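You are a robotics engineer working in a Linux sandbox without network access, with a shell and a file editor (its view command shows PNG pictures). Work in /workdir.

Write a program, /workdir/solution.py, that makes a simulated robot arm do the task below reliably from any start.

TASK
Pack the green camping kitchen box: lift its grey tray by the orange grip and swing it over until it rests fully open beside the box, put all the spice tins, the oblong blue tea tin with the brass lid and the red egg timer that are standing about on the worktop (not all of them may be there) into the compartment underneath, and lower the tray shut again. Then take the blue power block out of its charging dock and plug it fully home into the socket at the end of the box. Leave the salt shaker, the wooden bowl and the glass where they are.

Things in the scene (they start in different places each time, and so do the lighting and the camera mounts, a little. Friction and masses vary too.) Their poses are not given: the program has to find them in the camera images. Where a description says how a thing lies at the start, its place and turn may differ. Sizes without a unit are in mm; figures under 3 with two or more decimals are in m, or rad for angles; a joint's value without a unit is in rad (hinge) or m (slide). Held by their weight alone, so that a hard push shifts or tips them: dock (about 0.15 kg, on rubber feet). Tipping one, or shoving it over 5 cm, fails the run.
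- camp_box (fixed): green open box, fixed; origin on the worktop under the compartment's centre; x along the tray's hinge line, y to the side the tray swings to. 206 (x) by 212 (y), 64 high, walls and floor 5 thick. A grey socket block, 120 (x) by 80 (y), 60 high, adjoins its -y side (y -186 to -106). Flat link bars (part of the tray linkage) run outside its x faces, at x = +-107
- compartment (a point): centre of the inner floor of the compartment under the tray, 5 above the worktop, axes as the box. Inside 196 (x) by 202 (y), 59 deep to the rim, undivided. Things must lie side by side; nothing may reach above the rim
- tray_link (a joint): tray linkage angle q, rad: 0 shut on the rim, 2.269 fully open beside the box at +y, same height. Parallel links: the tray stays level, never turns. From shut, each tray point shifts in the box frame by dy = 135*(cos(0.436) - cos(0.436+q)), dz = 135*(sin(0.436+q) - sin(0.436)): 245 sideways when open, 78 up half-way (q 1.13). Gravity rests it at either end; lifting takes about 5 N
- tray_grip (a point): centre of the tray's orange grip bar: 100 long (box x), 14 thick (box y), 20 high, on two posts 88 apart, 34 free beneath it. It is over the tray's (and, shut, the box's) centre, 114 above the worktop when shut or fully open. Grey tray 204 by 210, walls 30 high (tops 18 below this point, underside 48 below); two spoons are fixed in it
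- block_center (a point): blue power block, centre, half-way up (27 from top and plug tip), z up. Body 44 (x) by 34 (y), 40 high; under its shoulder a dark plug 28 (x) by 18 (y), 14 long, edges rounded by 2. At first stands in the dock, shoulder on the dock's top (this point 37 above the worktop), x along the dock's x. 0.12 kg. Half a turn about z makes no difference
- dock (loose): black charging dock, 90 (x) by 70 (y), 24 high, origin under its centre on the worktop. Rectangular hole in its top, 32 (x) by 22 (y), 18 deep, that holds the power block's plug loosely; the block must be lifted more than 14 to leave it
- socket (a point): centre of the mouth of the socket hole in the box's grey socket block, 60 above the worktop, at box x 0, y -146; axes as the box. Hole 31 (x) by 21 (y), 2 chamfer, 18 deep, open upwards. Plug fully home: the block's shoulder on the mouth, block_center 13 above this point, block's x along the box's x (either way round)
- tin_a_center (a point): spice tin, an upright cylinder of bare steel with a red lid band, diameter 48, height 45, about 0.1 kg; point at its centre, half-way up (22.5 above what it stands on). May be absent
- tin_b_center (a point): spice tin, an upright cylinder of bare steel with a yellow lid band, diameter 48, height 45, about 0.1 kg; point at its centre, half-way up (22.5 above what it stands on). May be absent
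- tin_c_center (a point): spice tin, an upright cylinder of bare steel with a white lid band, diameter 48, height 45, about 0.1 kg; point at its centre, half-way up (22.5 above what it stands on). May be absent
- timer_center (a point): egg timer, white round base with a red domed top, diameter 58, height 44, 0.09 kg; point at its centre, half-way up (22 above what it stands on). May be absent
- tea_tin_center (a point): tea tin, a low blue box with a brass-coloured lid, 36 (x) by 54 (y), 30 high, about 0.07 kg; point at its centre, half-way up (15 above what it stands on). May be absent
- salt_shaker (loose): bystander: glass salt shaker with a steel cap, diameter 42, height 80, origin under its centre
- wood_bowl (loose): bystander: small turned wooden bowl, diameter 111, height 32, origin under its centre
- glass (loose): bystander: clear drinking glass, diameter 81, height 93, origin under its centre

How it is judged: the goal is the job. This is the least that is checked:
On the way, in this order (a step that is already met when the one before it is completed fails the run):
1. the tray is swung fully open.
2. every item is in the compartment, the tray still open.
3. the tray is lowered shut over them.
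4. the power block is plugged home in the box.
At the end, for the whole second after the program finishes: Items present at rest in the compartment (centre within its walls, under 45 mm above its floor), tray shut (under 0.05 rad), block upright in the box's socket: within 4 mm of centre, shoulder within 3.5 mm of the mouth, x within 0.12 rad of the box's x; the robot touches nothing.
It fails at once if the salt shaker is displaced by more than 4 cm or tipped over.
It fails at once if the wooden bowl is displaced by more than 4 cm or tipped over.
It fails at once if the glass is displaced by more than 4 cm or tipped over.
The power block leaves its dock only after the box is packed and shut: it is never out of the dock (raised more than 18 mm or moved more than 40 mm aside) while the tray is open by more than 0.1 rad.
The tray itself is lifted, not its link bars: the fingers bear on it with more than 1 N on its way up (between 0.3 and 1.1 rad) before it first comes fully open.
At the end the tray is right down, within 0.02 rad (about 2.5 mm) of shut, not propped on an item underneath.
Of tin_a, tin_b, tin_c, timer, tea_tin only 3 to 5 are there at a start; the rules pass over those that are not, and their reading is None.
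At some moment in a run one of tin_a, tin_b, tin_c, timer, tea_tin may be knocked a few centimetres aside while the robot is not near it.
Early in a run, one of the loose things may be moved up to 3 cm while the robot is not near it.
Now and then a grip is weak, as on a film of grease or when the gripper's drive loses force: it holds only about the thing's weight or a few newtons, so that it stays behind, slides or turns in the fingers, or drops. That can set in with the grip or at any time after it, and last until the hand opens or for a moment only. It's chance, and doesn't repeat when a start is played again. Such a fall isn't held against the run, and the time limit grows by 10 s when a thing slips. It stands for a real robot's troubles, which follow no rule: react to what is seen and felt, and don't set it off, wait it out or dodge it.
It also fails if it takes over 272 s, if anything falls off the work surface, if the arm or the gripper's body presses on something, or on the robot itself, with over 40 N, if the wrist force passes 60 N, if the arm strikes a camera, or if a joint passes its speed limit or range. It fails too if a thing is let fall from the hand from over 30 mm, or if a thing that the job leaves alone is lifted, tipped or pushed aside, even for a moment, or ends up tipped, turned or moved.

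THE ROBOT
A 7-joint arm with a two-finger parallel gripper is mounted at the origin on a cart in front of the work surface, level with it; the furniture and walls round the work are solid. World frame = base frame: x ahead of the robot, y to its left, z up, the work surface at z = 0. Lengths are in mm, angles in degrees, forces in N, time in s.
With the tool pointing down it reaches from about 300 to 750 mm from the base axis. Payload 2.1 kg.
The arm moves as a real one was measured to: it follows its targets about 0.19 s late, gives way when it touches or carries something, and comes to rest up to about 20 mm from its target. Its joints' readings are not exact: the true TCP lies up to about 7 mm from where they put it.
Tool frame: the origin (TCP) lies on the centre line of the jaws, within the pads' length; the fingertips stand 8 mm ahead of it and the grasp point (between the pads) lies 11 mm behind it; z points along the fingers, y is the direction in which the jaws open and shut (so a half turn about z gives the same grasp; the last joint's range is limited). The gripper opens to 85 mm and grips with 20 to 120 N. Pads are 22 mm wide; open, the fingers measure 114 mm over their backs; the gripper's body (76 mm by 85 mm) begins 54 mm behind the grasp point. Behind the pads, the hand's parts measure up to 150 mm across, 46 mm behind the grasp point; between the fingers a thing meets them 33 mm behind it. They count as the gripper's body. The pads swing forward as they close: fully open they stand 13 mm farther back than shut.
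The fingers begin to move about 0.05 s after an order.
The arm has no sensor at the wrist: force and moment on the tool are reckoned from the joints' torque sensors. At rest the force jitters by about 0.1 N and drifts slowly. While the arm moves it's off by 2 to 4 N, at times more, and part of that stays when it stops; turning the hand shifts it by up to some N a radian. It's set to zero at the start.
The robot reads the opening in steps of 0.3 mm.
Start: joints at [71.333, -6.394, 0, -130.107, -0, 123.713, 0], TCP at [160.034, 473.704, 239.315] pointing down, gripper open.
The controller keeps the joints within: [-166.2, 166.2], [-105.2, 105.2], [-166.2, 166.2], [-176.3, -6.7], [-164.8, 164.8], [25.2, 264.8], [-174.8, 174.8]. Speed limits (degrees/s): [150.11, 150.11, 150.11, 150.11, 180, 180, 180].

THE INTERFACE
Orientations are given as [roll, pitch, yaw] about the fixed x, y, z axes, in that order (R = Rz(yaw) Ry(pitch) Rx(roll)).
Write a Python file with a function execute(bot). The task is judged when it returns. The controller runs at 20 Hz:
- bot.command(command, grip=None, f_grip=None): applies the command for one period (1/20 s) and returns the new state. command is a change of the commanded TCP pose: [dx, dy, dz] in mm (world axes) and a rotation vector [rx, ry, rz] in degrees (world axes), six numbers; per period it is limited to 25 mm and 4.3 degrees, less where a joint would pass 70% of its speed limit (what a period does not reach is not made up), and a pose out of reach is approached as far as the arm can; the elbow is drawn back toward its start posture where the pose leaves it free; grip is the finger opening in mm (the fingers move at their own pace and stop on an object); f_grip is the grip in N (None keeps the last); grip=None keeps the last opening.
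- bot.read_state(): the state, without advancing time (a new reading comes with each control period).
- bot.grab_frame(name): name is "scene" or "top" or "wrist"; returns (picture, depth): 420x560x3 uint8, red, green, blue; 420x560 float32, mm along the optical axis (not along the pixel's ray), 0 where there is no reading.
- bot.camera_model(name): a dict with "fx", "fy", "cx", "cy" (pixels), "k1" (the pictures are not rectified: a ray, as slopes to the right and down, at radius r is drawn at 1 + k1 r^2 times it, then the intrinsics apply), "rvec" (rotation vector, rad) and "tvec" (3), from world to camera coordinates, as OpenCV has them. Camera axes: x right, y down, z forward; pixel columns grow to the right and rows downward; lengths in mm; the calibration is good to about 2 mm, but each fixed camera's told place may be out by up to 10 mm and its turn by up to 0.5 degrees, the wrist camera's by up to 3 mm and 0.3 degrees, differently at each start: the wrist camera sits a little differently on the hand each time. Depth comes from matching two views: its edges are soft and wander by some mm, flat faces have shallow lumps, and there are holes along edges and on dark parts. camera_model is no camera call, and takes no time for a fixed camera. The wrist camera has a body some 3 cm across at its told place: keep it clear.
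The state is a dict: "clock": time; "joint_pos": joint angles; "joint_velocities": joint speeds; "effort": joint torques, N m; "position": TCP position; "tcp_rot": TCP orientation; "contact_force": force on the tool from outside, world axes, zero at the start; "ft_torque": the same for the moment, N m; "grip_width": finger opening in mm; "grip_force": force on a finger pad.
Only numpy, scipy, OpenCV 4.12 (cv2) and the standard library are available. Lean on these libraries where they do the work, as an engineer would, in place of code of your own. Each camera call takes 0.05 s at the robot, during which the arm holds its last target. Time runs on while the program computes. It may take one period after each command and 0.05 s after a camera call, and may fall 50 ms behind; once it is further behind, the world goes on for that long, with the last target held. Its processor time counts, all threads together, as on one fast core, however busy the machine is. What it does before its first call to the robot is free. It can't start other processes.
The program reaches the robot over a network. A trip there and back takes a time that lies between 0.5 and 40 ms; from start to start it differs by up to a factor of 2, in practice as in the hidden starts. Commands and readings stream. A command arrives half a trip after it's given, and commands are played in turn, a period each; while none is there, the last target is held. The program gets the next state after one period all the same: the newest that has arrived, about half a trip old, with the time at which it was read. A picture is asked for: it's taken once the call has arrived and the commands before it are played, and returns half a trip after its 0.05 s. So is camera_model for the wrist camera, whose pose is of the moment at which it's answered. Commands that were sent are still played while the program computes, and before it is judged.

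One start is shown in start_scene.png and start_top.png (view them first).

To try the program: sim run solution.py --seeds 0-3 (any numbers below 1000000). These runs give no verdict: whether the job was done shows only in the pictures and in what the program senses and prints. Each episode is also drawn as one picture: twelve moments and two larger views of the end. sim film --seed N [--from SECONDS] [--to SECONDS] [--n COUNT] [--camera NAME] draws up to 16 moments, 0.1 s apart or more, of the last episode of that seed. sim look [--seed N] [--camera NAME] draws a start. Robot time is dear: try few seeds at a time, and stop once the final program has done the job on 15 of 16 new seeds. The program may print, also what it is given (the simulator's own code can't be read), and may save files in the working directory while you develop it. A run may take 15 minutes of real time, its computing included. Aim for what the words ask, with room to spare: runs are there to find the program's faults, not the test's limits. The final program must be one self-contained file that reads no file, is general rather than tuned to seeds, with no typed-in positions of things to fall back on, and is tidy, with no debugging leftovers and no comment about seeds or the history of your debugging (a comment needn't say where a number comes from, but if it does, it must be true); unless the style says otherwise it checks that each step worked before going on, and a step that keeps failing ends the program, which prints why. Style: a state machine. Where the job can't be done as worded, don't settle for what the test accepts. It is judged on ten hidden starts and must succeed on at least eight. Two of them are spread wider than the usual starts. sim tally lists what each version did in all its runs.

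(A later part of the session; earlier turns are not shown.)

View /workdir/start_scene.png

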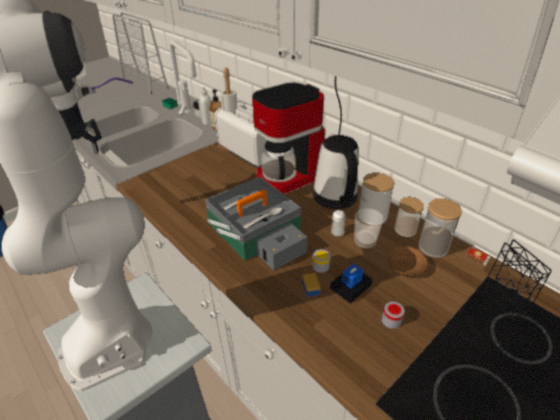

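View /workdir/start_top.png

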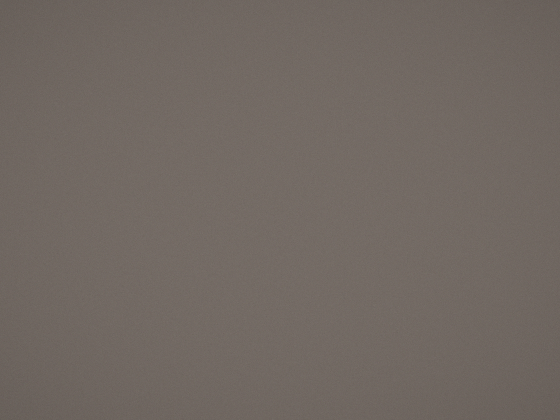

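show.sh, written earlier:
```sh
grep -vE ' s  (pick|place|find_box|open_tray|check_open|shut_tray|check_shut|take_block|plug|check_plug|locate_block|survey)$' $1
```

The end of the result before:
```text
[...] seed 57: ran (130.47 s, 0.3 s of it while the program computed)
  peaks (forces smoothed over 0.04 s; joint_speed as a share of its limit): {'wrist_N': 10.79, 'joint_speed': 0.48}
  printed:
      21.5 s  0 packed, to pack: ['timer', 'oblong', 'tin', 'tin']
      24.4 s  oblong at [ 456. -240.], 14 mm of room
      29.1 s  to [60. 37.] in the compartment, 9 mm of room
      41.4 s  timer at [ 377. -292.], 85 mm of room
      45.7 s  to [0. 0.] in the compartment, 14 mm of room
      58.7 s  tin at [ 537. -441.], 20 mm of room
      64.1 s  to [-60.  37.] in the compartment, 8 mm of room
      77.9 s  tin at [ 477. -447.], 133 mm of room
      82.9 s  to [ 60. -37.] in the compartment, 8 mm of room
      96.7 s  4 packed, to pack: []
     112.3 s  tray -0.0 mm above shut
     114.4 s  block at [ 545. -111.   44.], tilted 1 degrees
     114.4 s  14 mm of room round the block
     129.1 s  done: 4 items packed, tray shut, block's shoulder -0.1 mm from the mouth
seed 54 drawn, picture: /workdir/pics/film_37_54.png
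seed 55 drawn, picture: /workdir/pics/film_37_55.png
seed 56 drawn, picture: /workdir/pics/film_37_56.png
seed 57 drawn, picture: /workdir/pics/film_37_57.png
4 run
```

```bash
cd /workdir && cat > m.py <<'E'
import sys,cv2,numpy as np
rows=[]
for f in sys.argv[1:]:
    im=cv2.imread(f)
    first=im[:225,:300]; pre=im[450:675,:600]; last=im[450:675,900:1200]; w=cv2.resize(im[675:,:600],(300,225),interpolation=cv2.INTER_AREA)
    rows.append(np.hstack([first,pre,last,w]))
cv2.imwrite('pics/a.png',np.vstack(rows))
E
python3 m.py pics/film_37_5[4-7].png
```

View /workdir/pics/a.png

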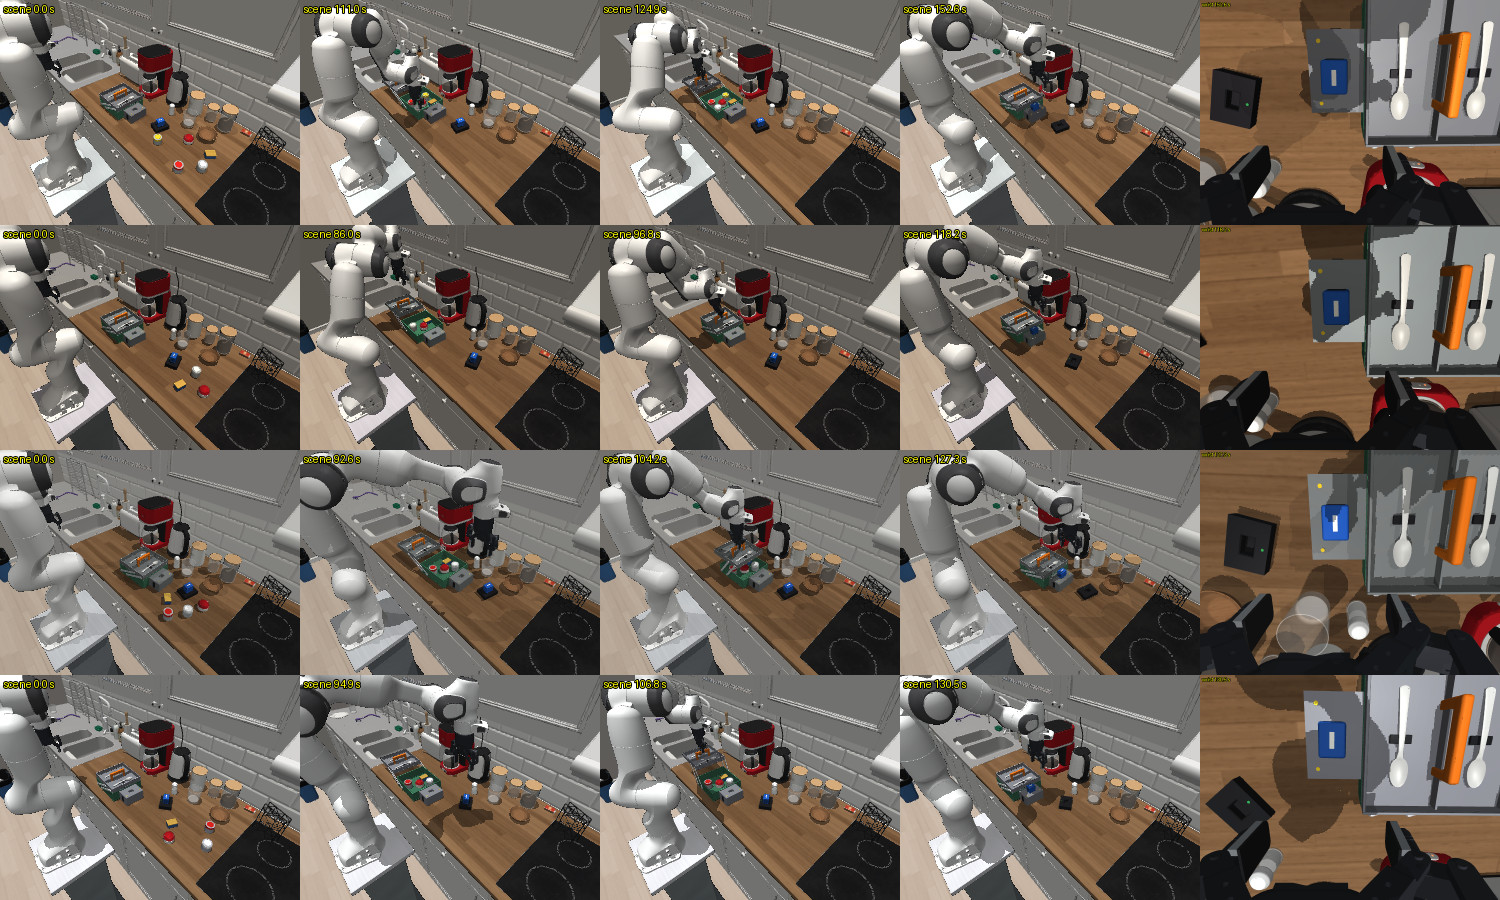

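```bash
cd /workdir && sim run solution.py --seeds 58-61 > o58.txt 2>&1; sh show.sh o58.txt; python3 m.py $(grep -o '/workdir/pics/film[^ ]*png' o58.txt)
```

View /workdir/pics/a.png

```text
seed 58: ran (128.87 s, 0.29 s of it while the program computed)
  peaks (forces smoothed over 0.04 s; joint_speed as a share of its limit): {'wrist_N': 16.41, 'joint_speed': 0.42}
  printed:
      21.1 s  0 packed, to pack: ['tin', 'tin', 'timer', 'tin']
      24.4 s  timer at [544. -86.], 18 mm of room
      28.4 s  to [0. 0.] in the compartment, 35 mm of room
      40.3 s  tin at [ 582. -307.], 14 mm of room
      46.8 s  to [60. 37.] in the compartment, 8 mm of room
      59.6 s  tin at [ 348. -325.], 105 mm of room
      63.5 s  to [-60.  37.] in the compartment, 8 mm of room
      77.0 s  tin at [ 514. -449.], 18 mm of room
      81.6 s  to [ 60. -37.] in the compartment, 7 mm of room
      95.2 s  4 packed, to pack: []
     110.9 s  tray 0.0 mm above shut
     113.2 s  block at [ 485. -166.   44.], tilted 0 degrees
     113.2 s  15 mm of room round the block
     127.5 s  done: 4 items packed, tray shut, block's shoulder +0.1 mm from the mouth
seed 59: ran (138.32 s, 0.6 s of it while the program computed)
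  peaks (forces smoothed over 0.04 s; joint_speed as a share of its limit): {'wrist_N': 9.88, 'joint_speed': 0.52}
  printed:
      22.2 s  0 packed, to pack: ['tin', 'timer', 'oblong', 'tin']
      25.7 s  oblong at [ 547. -294.], 14 mm of room
      30.4 s  to [60. 34.] in the compartment, 3 mm of room
      44.3 s  tin at [ 372. -304.], 109 mm of room
      49.5 s  to [-60.  37.] in the compartment, 4 mm of room
      64.2 s  timer at [ 516. -345.], 18 mm of room
      69.5 s  to [0. 0.] in the compartment, 6 mm of room
      83.7 s  tin at [ 560. -426.], 52 mm of room
      88.4 s  to [ 63. -40.] in the compartment, 2 mm of room
     102.5 s  4 packed, to pack: []
     118.3 s  tray -0.0 mm above shut
     121.4 s  block at [ 514. -142.   44.], tilted 0 degrees
     121.4 s  14 mm of room round the block
     137.0 s  done: 4 items packed, tray shut, block's shoulder -0.5 mm from the mouth
seed 60: ran (128.52 s, 0.31 s of it while the program computed)
  peaks (forces smoothed over 0.04 s; joint_speed as a share of its limit): {'wrist_N': 15.22, 'joint_speed': 0.44}
  printed:
      21.2 s  0 packed, to pack: ['tin', 'tin', 'timer', 'tin']
      25.1 s  timer at [535. -77.], 14 mm of room
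      30.4 s  to [0. 0.] in the compartment, 35 mm of room
      42.3 s  tin at [ 374. -319.], 52 mm of room
      46.3 s  to [60. 37.] in the compartment, 8 mm of room
      58.3 s  tin at [ 500. -344.], 17 mm of room
      64.3 s  to [-60.  37.] in the compartment, 8 mm of room
      78.0 s  tin at [ 540. -413.], 85 mm of room
      82.4 s  to [ 60. -37.] in the compartment, 7 mm of room
      95.6 s  4 packed, to pack: []
     110.6 s  tray -0.0 mm above shut
     112.7 s  block at [ 471. -212.   45.], tilted 0 degrees
     112.7 s  15 mm of room round the block
     127.2 s  done: 4 items packed, tray shut, block's shoulder +0.2 mm from the mouth
seed 61: ran (116.59 s, 0.39 s of it while the program computed)
  peaks (forces smoothed over 0.04 s; joint_speed as a share of its limit): {'wrist_N': 16.08, 'joint_speed': 0.47}
  printed:
      21.5 s  0 packed, to pack: ['tin', 'tin', 'oblong']
      24.5 s  tin at [ 538. -347.], 25 mm of room
      29.2 s  to [60. 37.] in the compartment, 8 mm of room
      42.9 s  tin at [ 430. -359.], 70 mm of room
      48.1 s  to [-60.  37.] in the compartment, 8 mm of room
      62.6 s  oblong at [ 566. -450.], 45 mm of room
      67.6 s  to [63. 34.] in the compartment, 3 mm of room
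      83.0 s  3 packed, to pack: []
      98.7 s  tray 0.0 mm above shut
     100.7 s  block at [ 525. -119.   44.], tilted 0 degrees
     100.7 s  14 mm of room round the block
     115.3 s  done: 3 items packed, tray shut, block's shoulder -0.5 mm from the mouth
seed 58 drawn, picture: /workdir/pics/film_41_58.png
seed 59 drawn, picture: /workdir/pics/film_41_59.png
seed 60 drawn, picture: /workdir/pics/film_41_60.png
seed 61 drawn, picture: /workdir/pics/film_41_61.png
4 run
```

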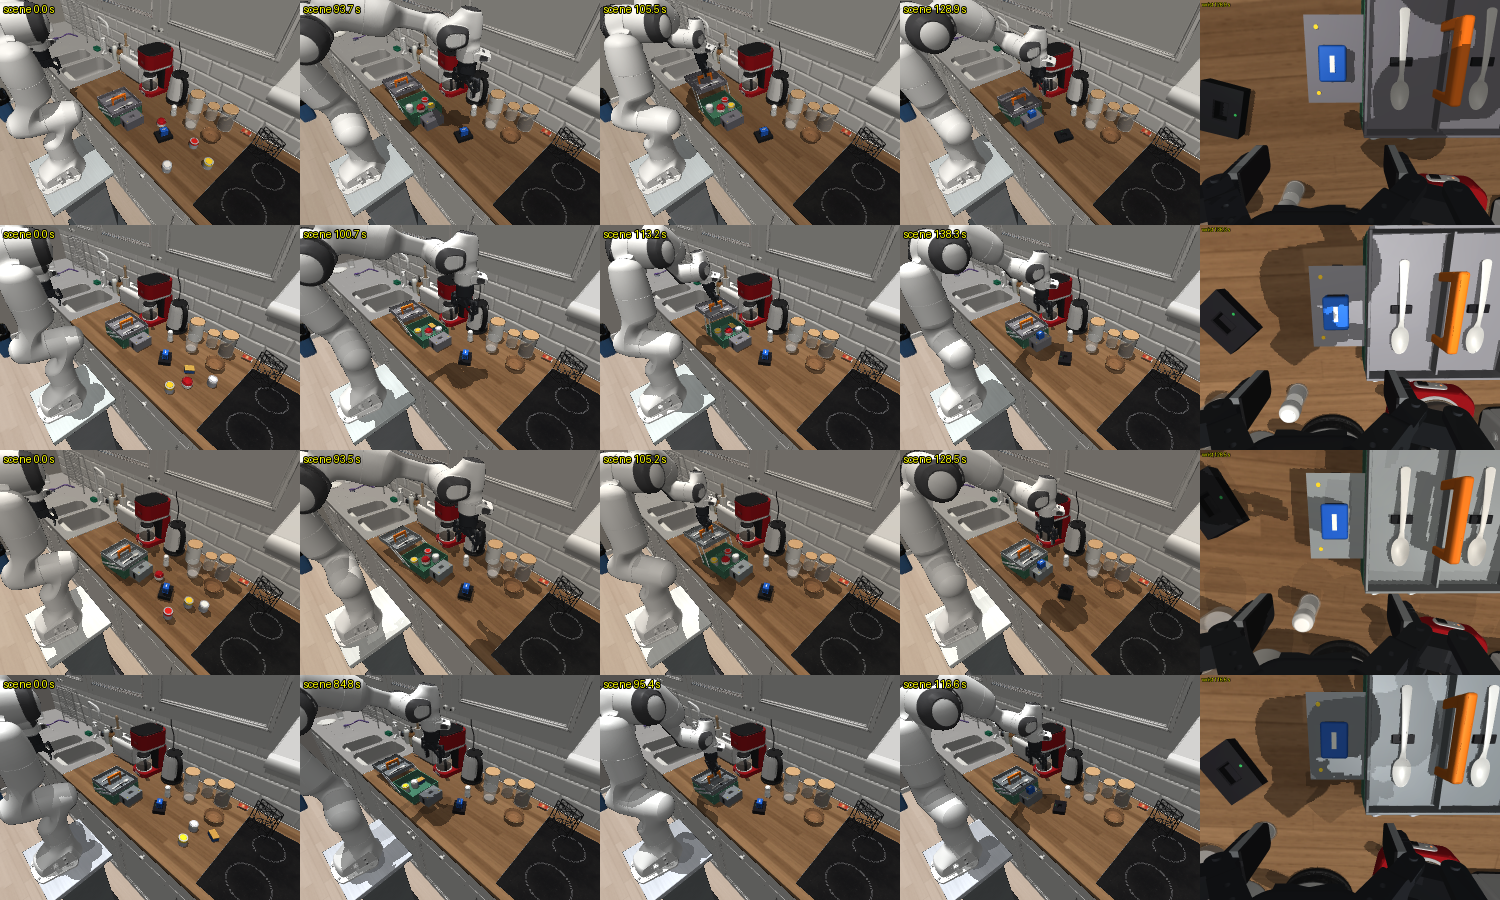

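```bash
cd /workdir && sim film --seed 61 --from 28 --to 78 --n 16 --camera wrist
```

```text
picture: /workdir/pics/part_2_61.png
```

View /workdir/pics/part_2_61.png

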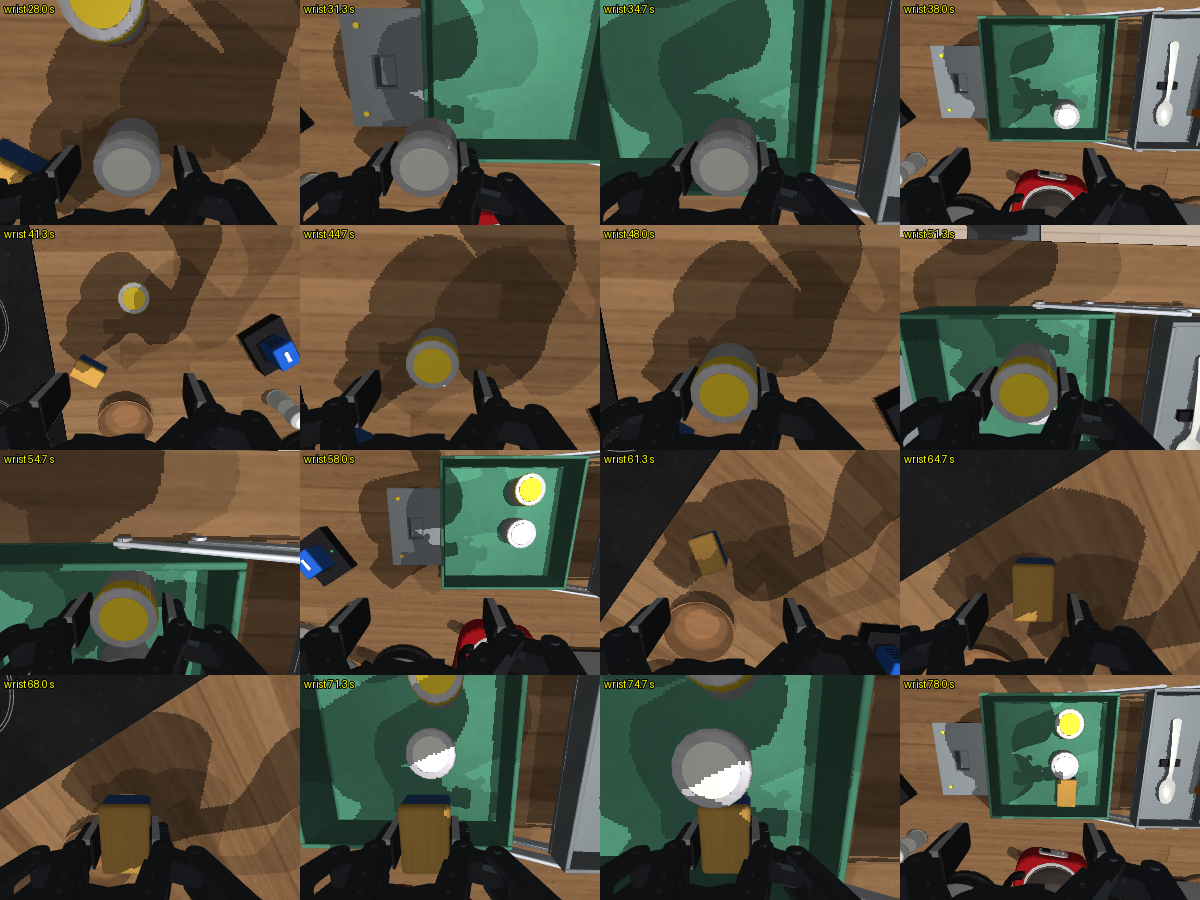

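```bash
cd /workdir && sim run solution.py --seeds 62-65 > o62.txt 2>&1; sh show.sh o62.txt; python3 m.py $(grep -o '/workdir/pics/film[^ ]*png' o62.txt); sim tally | tail -3
```

View /workdir/pics/a.png

```text
seed 62: ran (147.32 s, 0.49 s of it while the program computed)
  peaks (forces smoothed over 0.04 s; joint_speed as a share of its limit): {'wrist_N': 16.81, 'joint_speed': 0.47}
  printed:
      21.3 s  0 packed, to pack: ['tin', 'oblong', 'tin', 'timer', 'tin']
      24.1 s  oblong at [ 407. -184.], 27 mm of room
      28.8 s  to [60. 37.] in the compartment, 9 mm of room
      40.9 s  tin at [ 558. -245.], 17 mm of room
      46.2 s  to [-60.  37.] in the compartment, 8 mm of room
      58.9 s  tin at [ 447. -289.], 35 mm of room
      63.9 s  to [ 60. -37.] in the compartment, 8 mm of room
      76.3 s  tin at [ 370. -351.], 141 mm of room
      81.2 s  to [-60. -40.] in the compartment, 7 mm of room
      94.5 s  timer at [ 561. -424.], 41 mm of room
      99.1 s  to [0. 0.] in the compartment, 13 mm of room
     113.6 s  5 packed, to pack: []
     129.2 s  tray -0.0 mm above shut
     131.3 s  block at [ 512. -100.   44.], tilted 1 degrees
     131.3 s  14 mm of room round the block
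     146.0 s  done: 5 items packed, tray shut, block's shoulder -0.0 mm from the mouth
seed 63: ran (162.89 s, 1.05 s of it while the program computed)
  peaks (forces smoothed over 0.04 s; joint_speed as a share of its limit): {'wrist_N': 15.45, 'joint_speed': 0.54}
  printed:
      21.6 s  0 packed, to pack: ['tin', 'oblong', 'timer', 'tin', 'tin']
      25.2 s  oblong at [ 434. -127.], 50 mm of room
      29.8 s  to [60. 37.] in the compartment, 9 mm of room
      42.8 s  tin at [ 527. -297.], 15 mm of room
      48.2 s  to [60. 37.] in the compartment, 4 mm of room
      61.1 s  tin at [ 320. -298.], 18 mm of room
      65.1 s  to [-60.  37.] in the compartment, 4 mm of room
      78.4 s  timer at [ 436. -344.], 21 mm of room
      83.7 s  to [-18. -63.] in the compartment, 9 mm of room
      88.6 s  an item met something on its way down
      91.5 s  to [ -9. -45.] in the compartment, 16 mm of room
     107.4 s  tin at [ 548. -374.], 52 mm of room
     112.2 s  to [ 60. -37.] in the compartment, 4 mm of room
     126.0 s  5 packed, to pack: []
     141.8 s  tray 0.0 mm above shut
     145.0 s  block at [ 533. -198.   44.], tilted 0 degrees
     145.0 s  13 mm of room round the block
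     161.6 s  done: 5 items packed, tray shut, block's shoulder -0.4 mm from the mouth
seed 64: ran (158.34 s, 0.54 s of it while the program computed)
  peaks (forces smoothed over 0.04 s; joint_speed as a share of its limit): {'wrist_N': 14.21, 'joint_speed': 0.52}
  printed:
      21.7 s  0 packed, to pack: ['tin', 'tin', 'timer', 'oblong', 'tin']
      24.9 s  timer at [ 471. -209.], 37 mm of room
      29.8 s  to [0. 0.] in the compartment, 32 mm of room
      43.0 s  tin at [ 598. -224.], 29 mm of room
      48.6 s  to [60. 37.] in the compartment, 4 mm of room
      61.7 s  tin at [ 326. -255.], 100 mm of room
      65.8 s  to [-60.  37.] in the compartment, 4 mm of room
      81.3 s  oblong at [ 536. -311.], 41 mm of room
      86.6 s  to [ 63. -40.] in the compartment, 5 mm of room
     102.8 s  tin at [ 462. -413.], 16 mm of room
     108.9 s  to [-63. -40.] in the compartment, 4 mm of room
     122.7 s  5 packed, to pack: []
     138.4 s  tray 0.0 mm above shut
     141.5 s  block at [553. -99.  44.], tilted 0 degrees
     141.5 s  14 mm of room round the block
     157.0 s  done: 5 items packed, tray shut, block's shoulder -0.1 mm from the mouth
seed 65: ran (115.95 s, 0.18 s of it while the program computed)
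  peaks (forces smoothed over 0.04 s; joint_speed as a share of its limit): {'wrist_N': 14.19, 'joint_speed': 0.38}
  printed:
      21.2 s  0 packed, to pack: ['oblong', 'tin', 'timer']
      24.3 s  timer at [ 568. -346.], 31 mm of room
      29.2 s  to [0. 0.] in the compartment, 35 mm of room
      41.9 s  tin at [ 490. -373.], 58 mm of room
      47.4 s  to [-60.  37.] in the compartment, 8 mm of room
      60.2 s  oblong at [ 386. -366.], 98 mm of room
      66.2 s  to [-63. -40.] in the compartment, 3 mm of room
      79.4 s  3 packed, to pack: []
      95.1 s  tray 0.0 mm above shut
      97.2 s  block at [ 507. -212.   44.], tilted 0 degrees
      97.2 s  14 mm of room round the block
     107.0 s  the plug has landed beside the hole
     114.6 s  done: 3 items packed, tray shut, block's shoulder +0.1 mm from the mouth
seed 62 drawn, picture: /workdir/pics/film_45_62.png
seed 63 drawn, picture: /workdir/pics/film_45_63.png
seed 64 drawn, picture: /workdir/pics/film_45_64.png
seed 65 drawn, picture: /workdir/pics/film_45_65.png
4 run
version 11, dev.py: 4 runs, on seeds 31,36-38; peak wrist force 18 N, highest fall 0 mm, largest shift of a thing to be left alone 0 mm
version 12, dev.py: 3 runs, on seeds 40-42; peak wrist force 15 N, highest fall 79 mm, largest shift of a thing to be left alone 2 mm
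version 13, solution.py as it stands: 16 runs, on seeds 50-65; peak wrist force 17 N, highest fall 0 mm, largest shift of a thing to be left alone 3 mm
```

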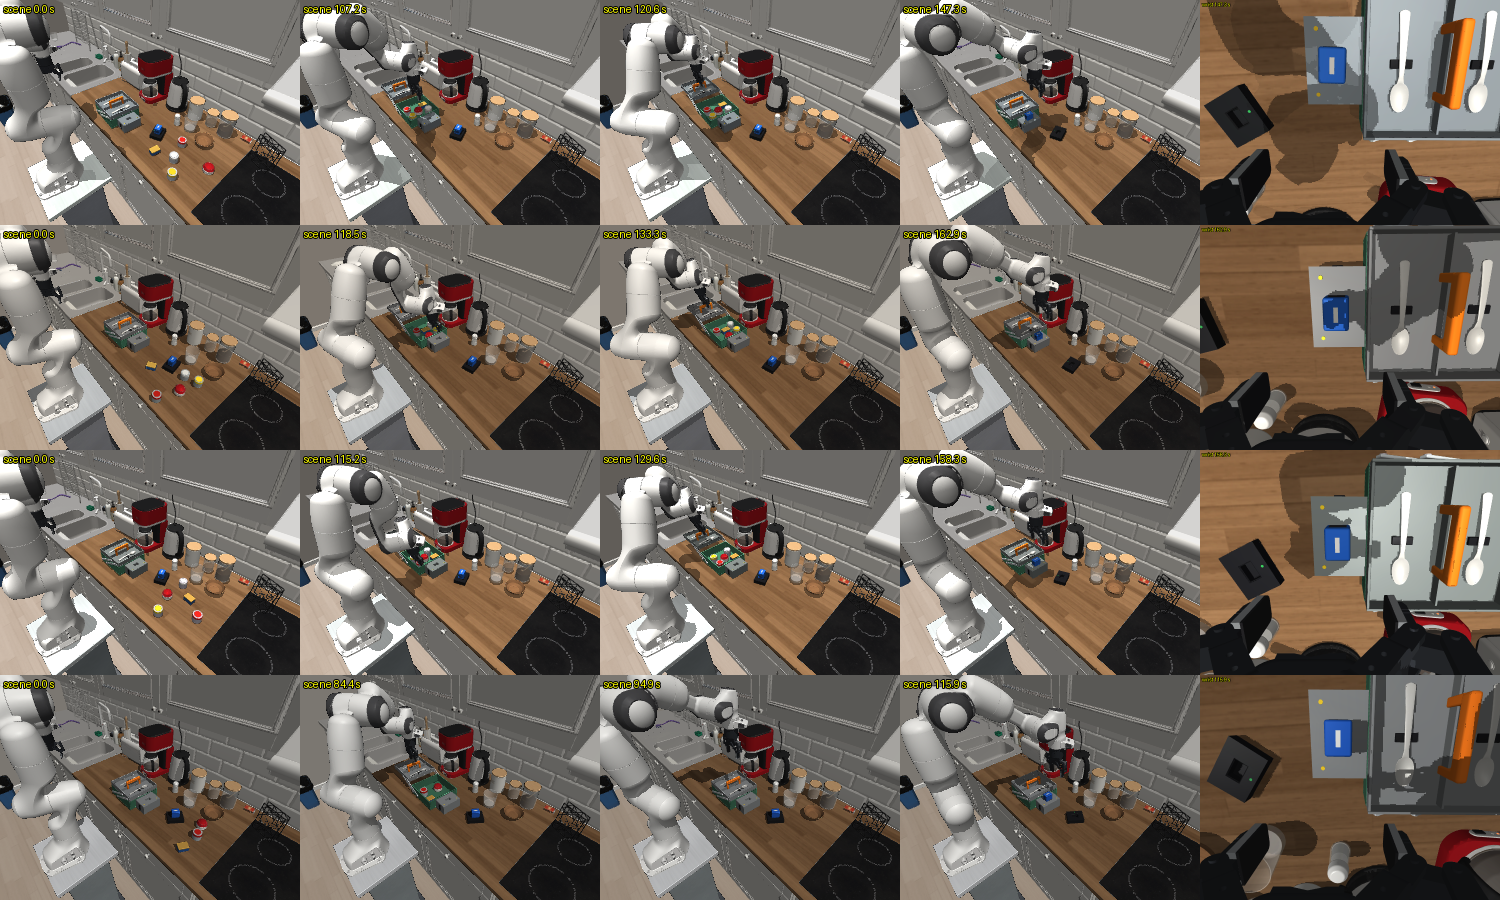

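```bash
cd /workdir && sim tally --help 2>&1 | head -20; sim film --seed 63 --from 33 --to 104 --n 16 --camera wrist; sim film --seed 65 --from 36 --to 113 --n 16 --camera wrist
cat > cmp.py <<'E'
import cv2,glob,numpy as np
rows=[]
fs=sorted(glob.glob('pics/film_*_5[0-9].png')+glob.glob('pics/film_*_6[0-5].png'),key=lambda f:f[-6:])
t=[]
for f in fs:
    im=cv2.imread(f); a=im[:225,:300]; b=im[450:675,900:1200]
    c=lambda x:cv2.resize(x[85:185,135:245],None,fx=2,fy=2,interpolation=cv2.INTER_CUBIC)
    p=np.hstack([c(a),c(b)]); cv2.putText(p,f[-6:-4],(3,190),0,.6,(0,255,255),2); t.append(p)
cv2.imwrite('pics/b.png',np.vstack([np.hstack(t[i:i+4]) for i in range(0,16,4)]))
E
python3 cmp.py
```

```text
usage: sim tally [-h] [program]

positional arguments:
  program

options:
  -h, --help  show this help message and exit
picture: /workdir/pics/part_3_63.png
picture: /workdir/pics/part_4_65.png
```

View /workdir/pics/part_3_63.png

View /workdir/pics/part_4_65.png

View /workdir/pics/b.png

```bash
cd /workdir && sim tally solution.py
```

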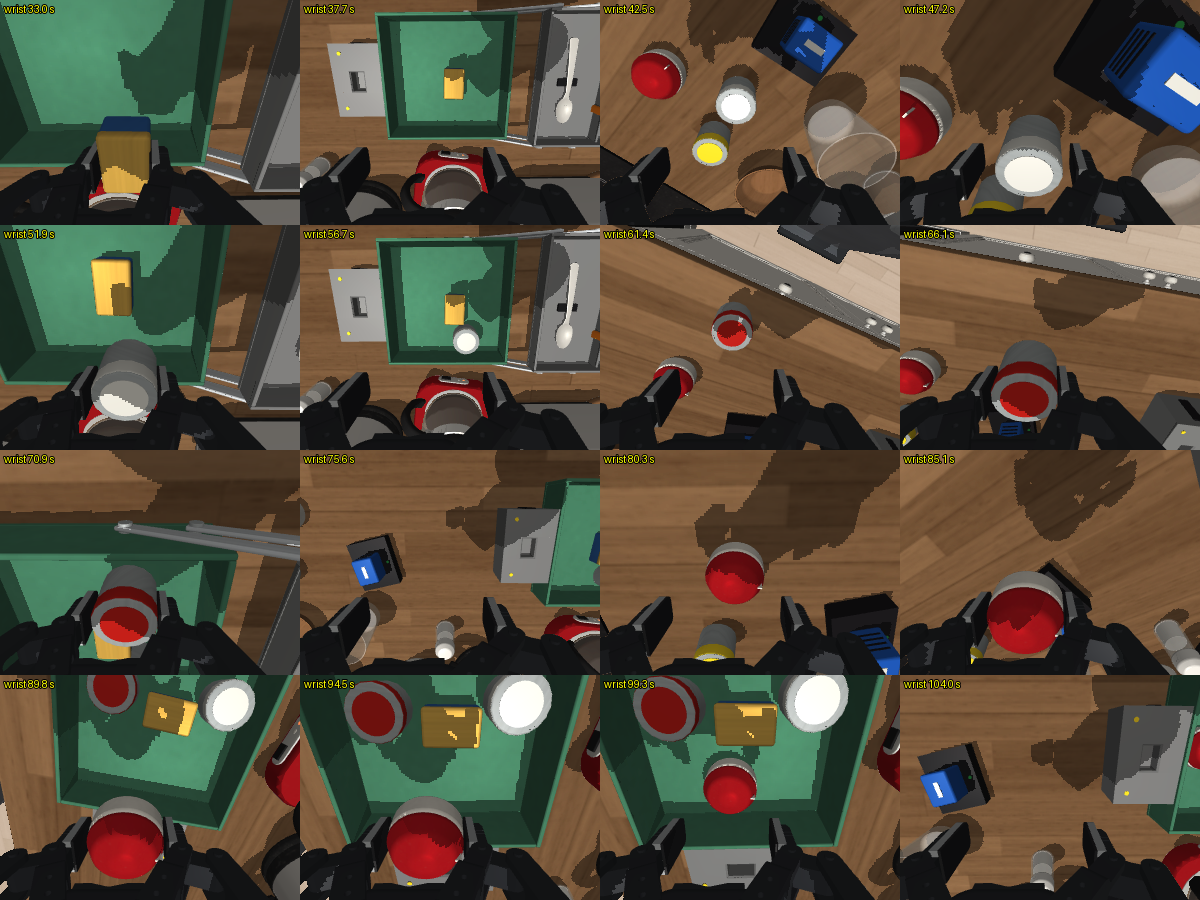

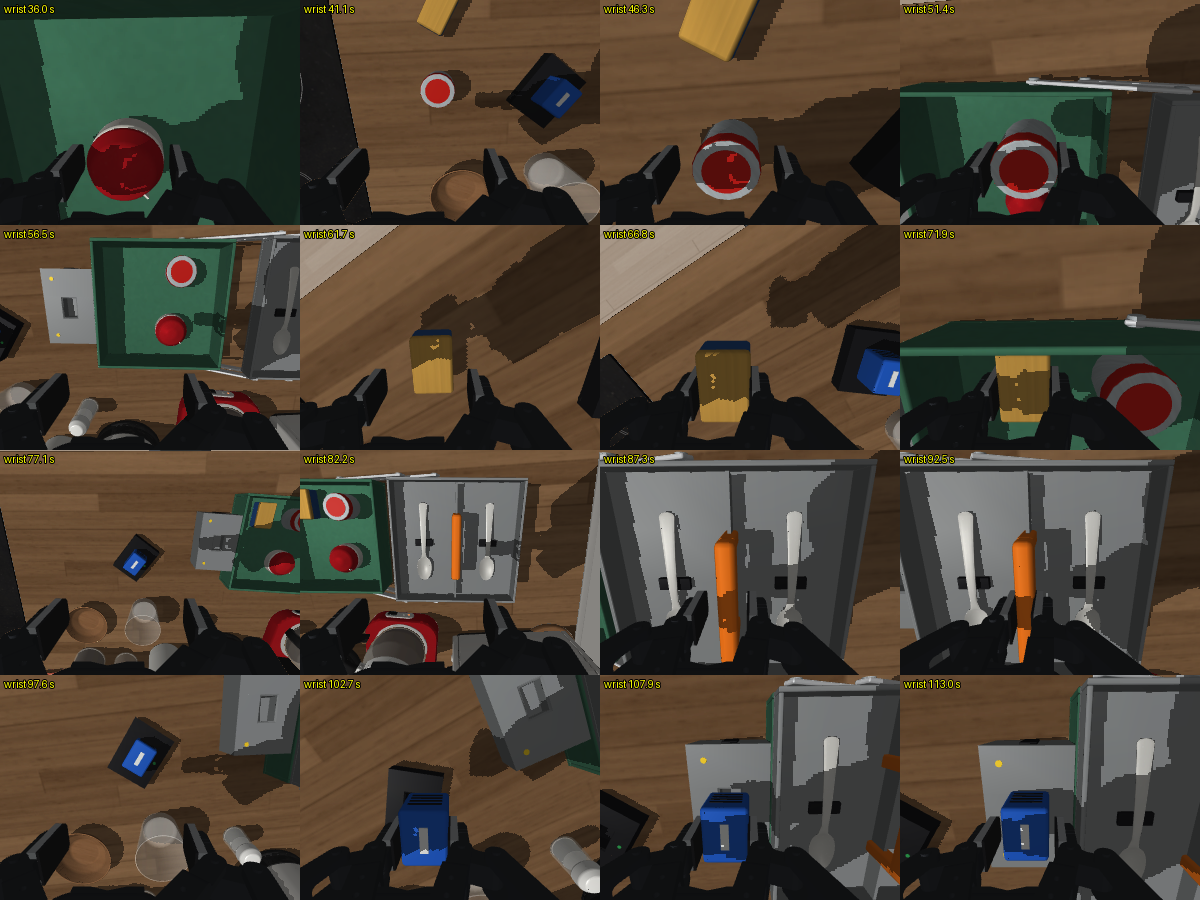

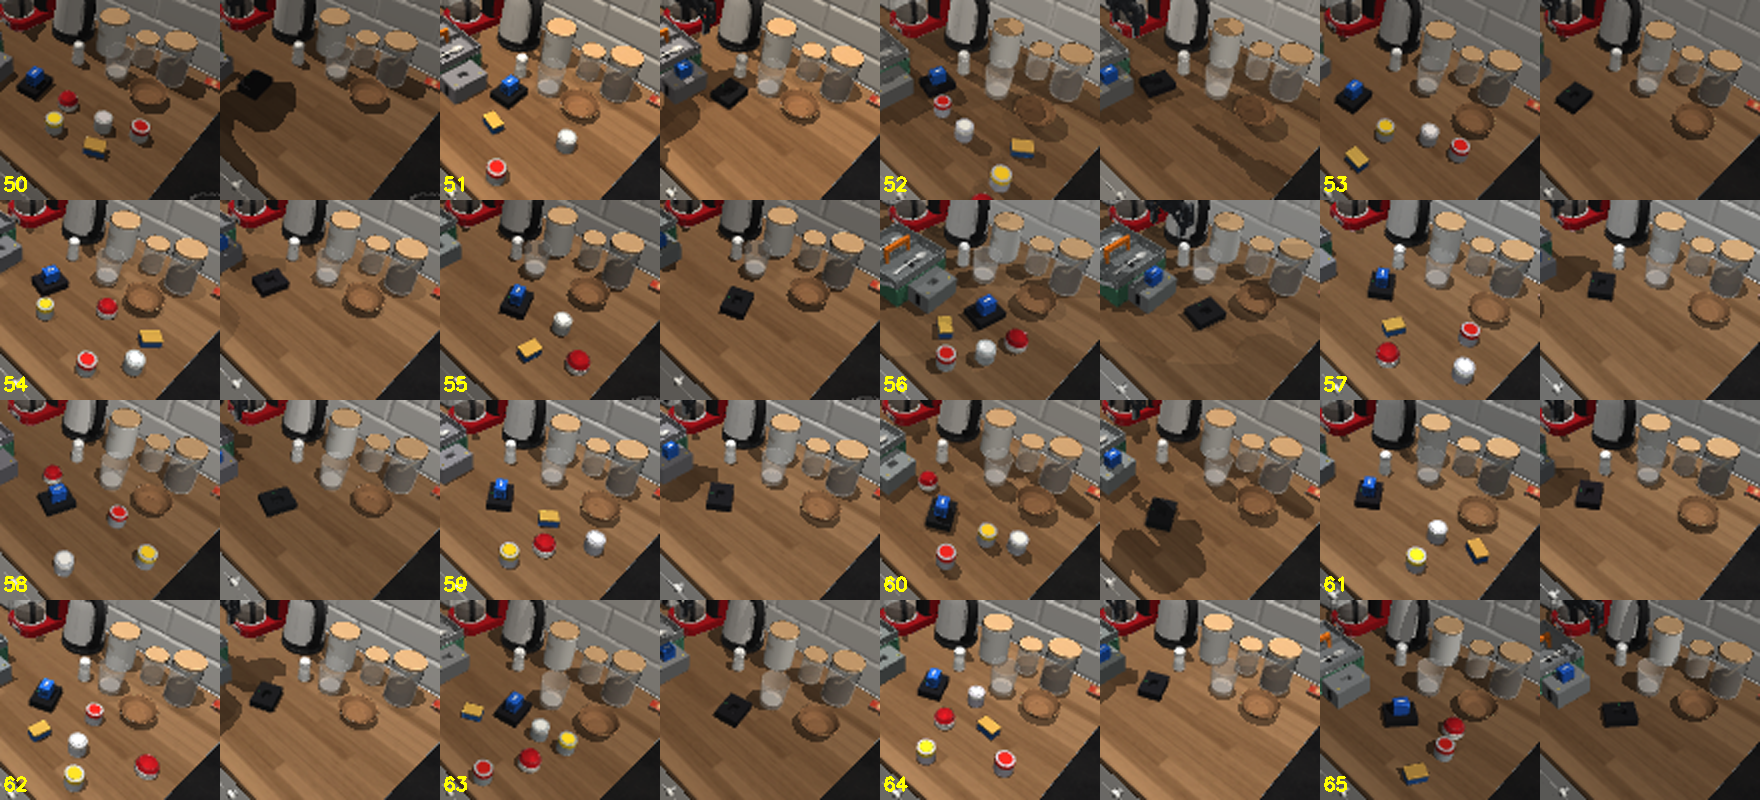

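```text
versions 1-1: 2 runs
version 2, p1.py: 1 runs, on seeds 2; peak wrist force 1 N, highest fall 0 mm, largest shift of a thing to be left alone 0 mm
version 3, p1.py: 1 runs, on seeds 6; peak wrist force 1 N, highest fall 0 mm, largest shift of a thing to be left alone 0 mm
version 4, dev.py: 1 runs, on seeds 6; peak wrist force 16 N, highest fall 0 mm, largest shift of a thing to be left alone 0 mm
version 5, dev.py: 1 runs, on seeds 7; peak wrist force 2 N, highest fall 0 mm, largest shift of a thing to be left alone 0 mm
version 6, dev.py: 1 runs, on seeds 7; peak wrist force 2 N, highest fall 0 mm, largest shift of a thing to be left alone 0 mm
version 7, dev.py: 3 runs, on seeds 10-12; peak wrist force 16 N, highest fall 6 mm, largest shift of a thing to be left alone 1 mm
version 8, dev.py: 3 runs, on seeds 20-22; peak wrist force 16 N, highest fall 0 mm, largest shift of a thing to be left alone 2 mm
version 9, dev.py: 3 runs, on seeds 20-22; peak wrist force 17 N, highest fall 0 mm, largest shift of a thing to be left alone 0 mm
version 10, dev.py: 6 runs, on seeds 30-35; peak wrist force 16 N, highest fall 0 mm, largest shift of a thing to be left alone 0 mm
version 11, dev.py: 4 runs, on seeds 31,36-38; peak wrist force 18 N, highest fall 0 mm, largest shift of a thing to be left alone 0 mm
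version 12, dev.py: 3 runs, on seeds 40-42; peak wrist force 15 N, highest fall 79 mm, largest shift of a thing to be left alone 2 mm
version 13, solution.py as it stands: 16 runs, on seeds 50-65; peak wrist force 17 N, highest fall 0 mm, largest shift of a thing to be left alone 3 mm
```

```bash
cd /workdir && for s in $(seq 50 65); do sim film --seed $s --from 15 --to 400 --n 2 --camera scene; done 2>&1 | tee fl.txt | tail -3; python3 -c "
import cv2;f=open('fl.txt').read().split()[-1];print(f,cv2.imread(f).shape)"
```

```text
picture: /workdir/pics/part_18_63.png
picture: /workdir/pics/part_19_64.png
picture: /workdir/pics/part_20_65.png
/workdir/pics/part_20_65.png (450, 1200, 3)
```

View /workdir/pics/part_20_65.png

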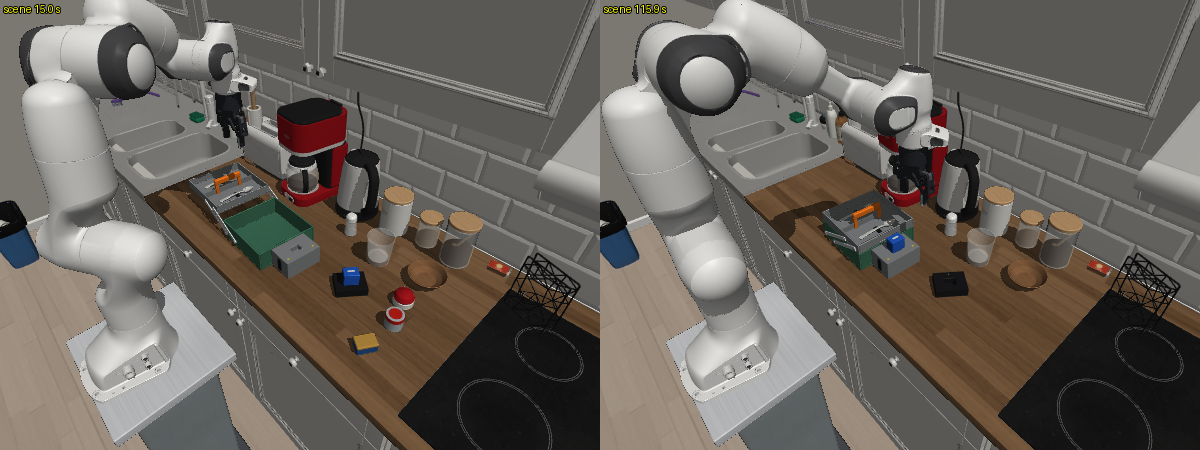

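```bash
cd /workdir && python3 - <<'E'
import cv2,numpy as np
t=[]
for l in open('fl.txt'):
    f=l.split()[-1]; im=cv2.imread(f); a=im[:,:600]; b=im[:,600:]
    d=cv2.absdiff(a,b).max(axis=2)
    g=(cv2.cvtColor(a,cv2.COLOR_BGR2GRAY)*0.8).astype(np.uint8)
    o=np.dstack([g,g,np.maximum(g,np.clip(d.astype(int)*10,0,255).astype(np.uint8))])
    p=cv2.resize(o[185:335,290:480],None,fx=2.3,fy=2.3,interpolation=cv2.INTER_NEAREST)
    cv2.putText(p,f[-6:-4],(3,330),0,.7,(0,255,255),2); t.append(p)
cv2.imwrite('pics/b.png',np.vstack([np.hstack(t[i:i+4]) for i in range(0,16,4)]))
E
```

View /workdir/pics/b.png

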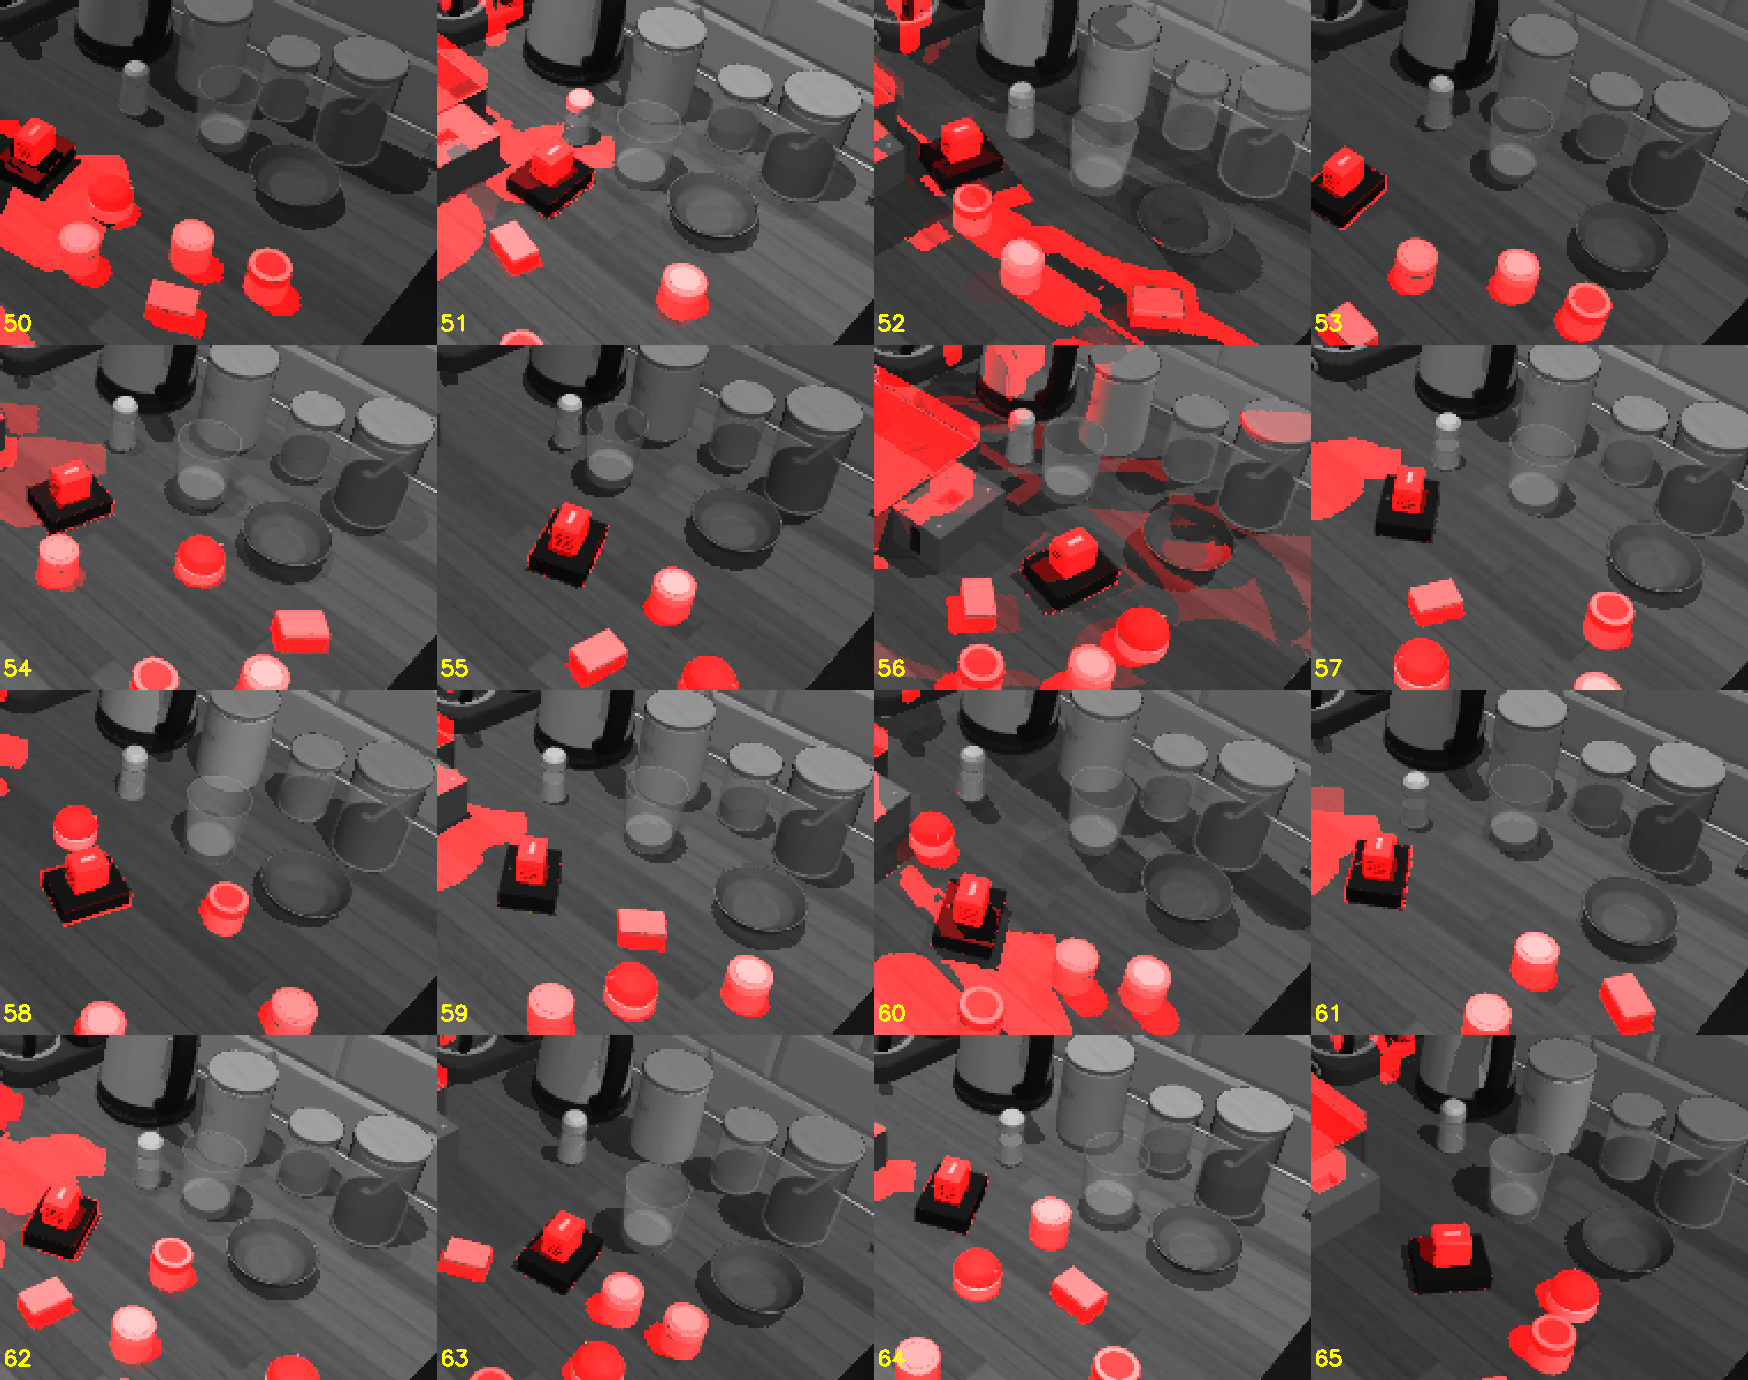

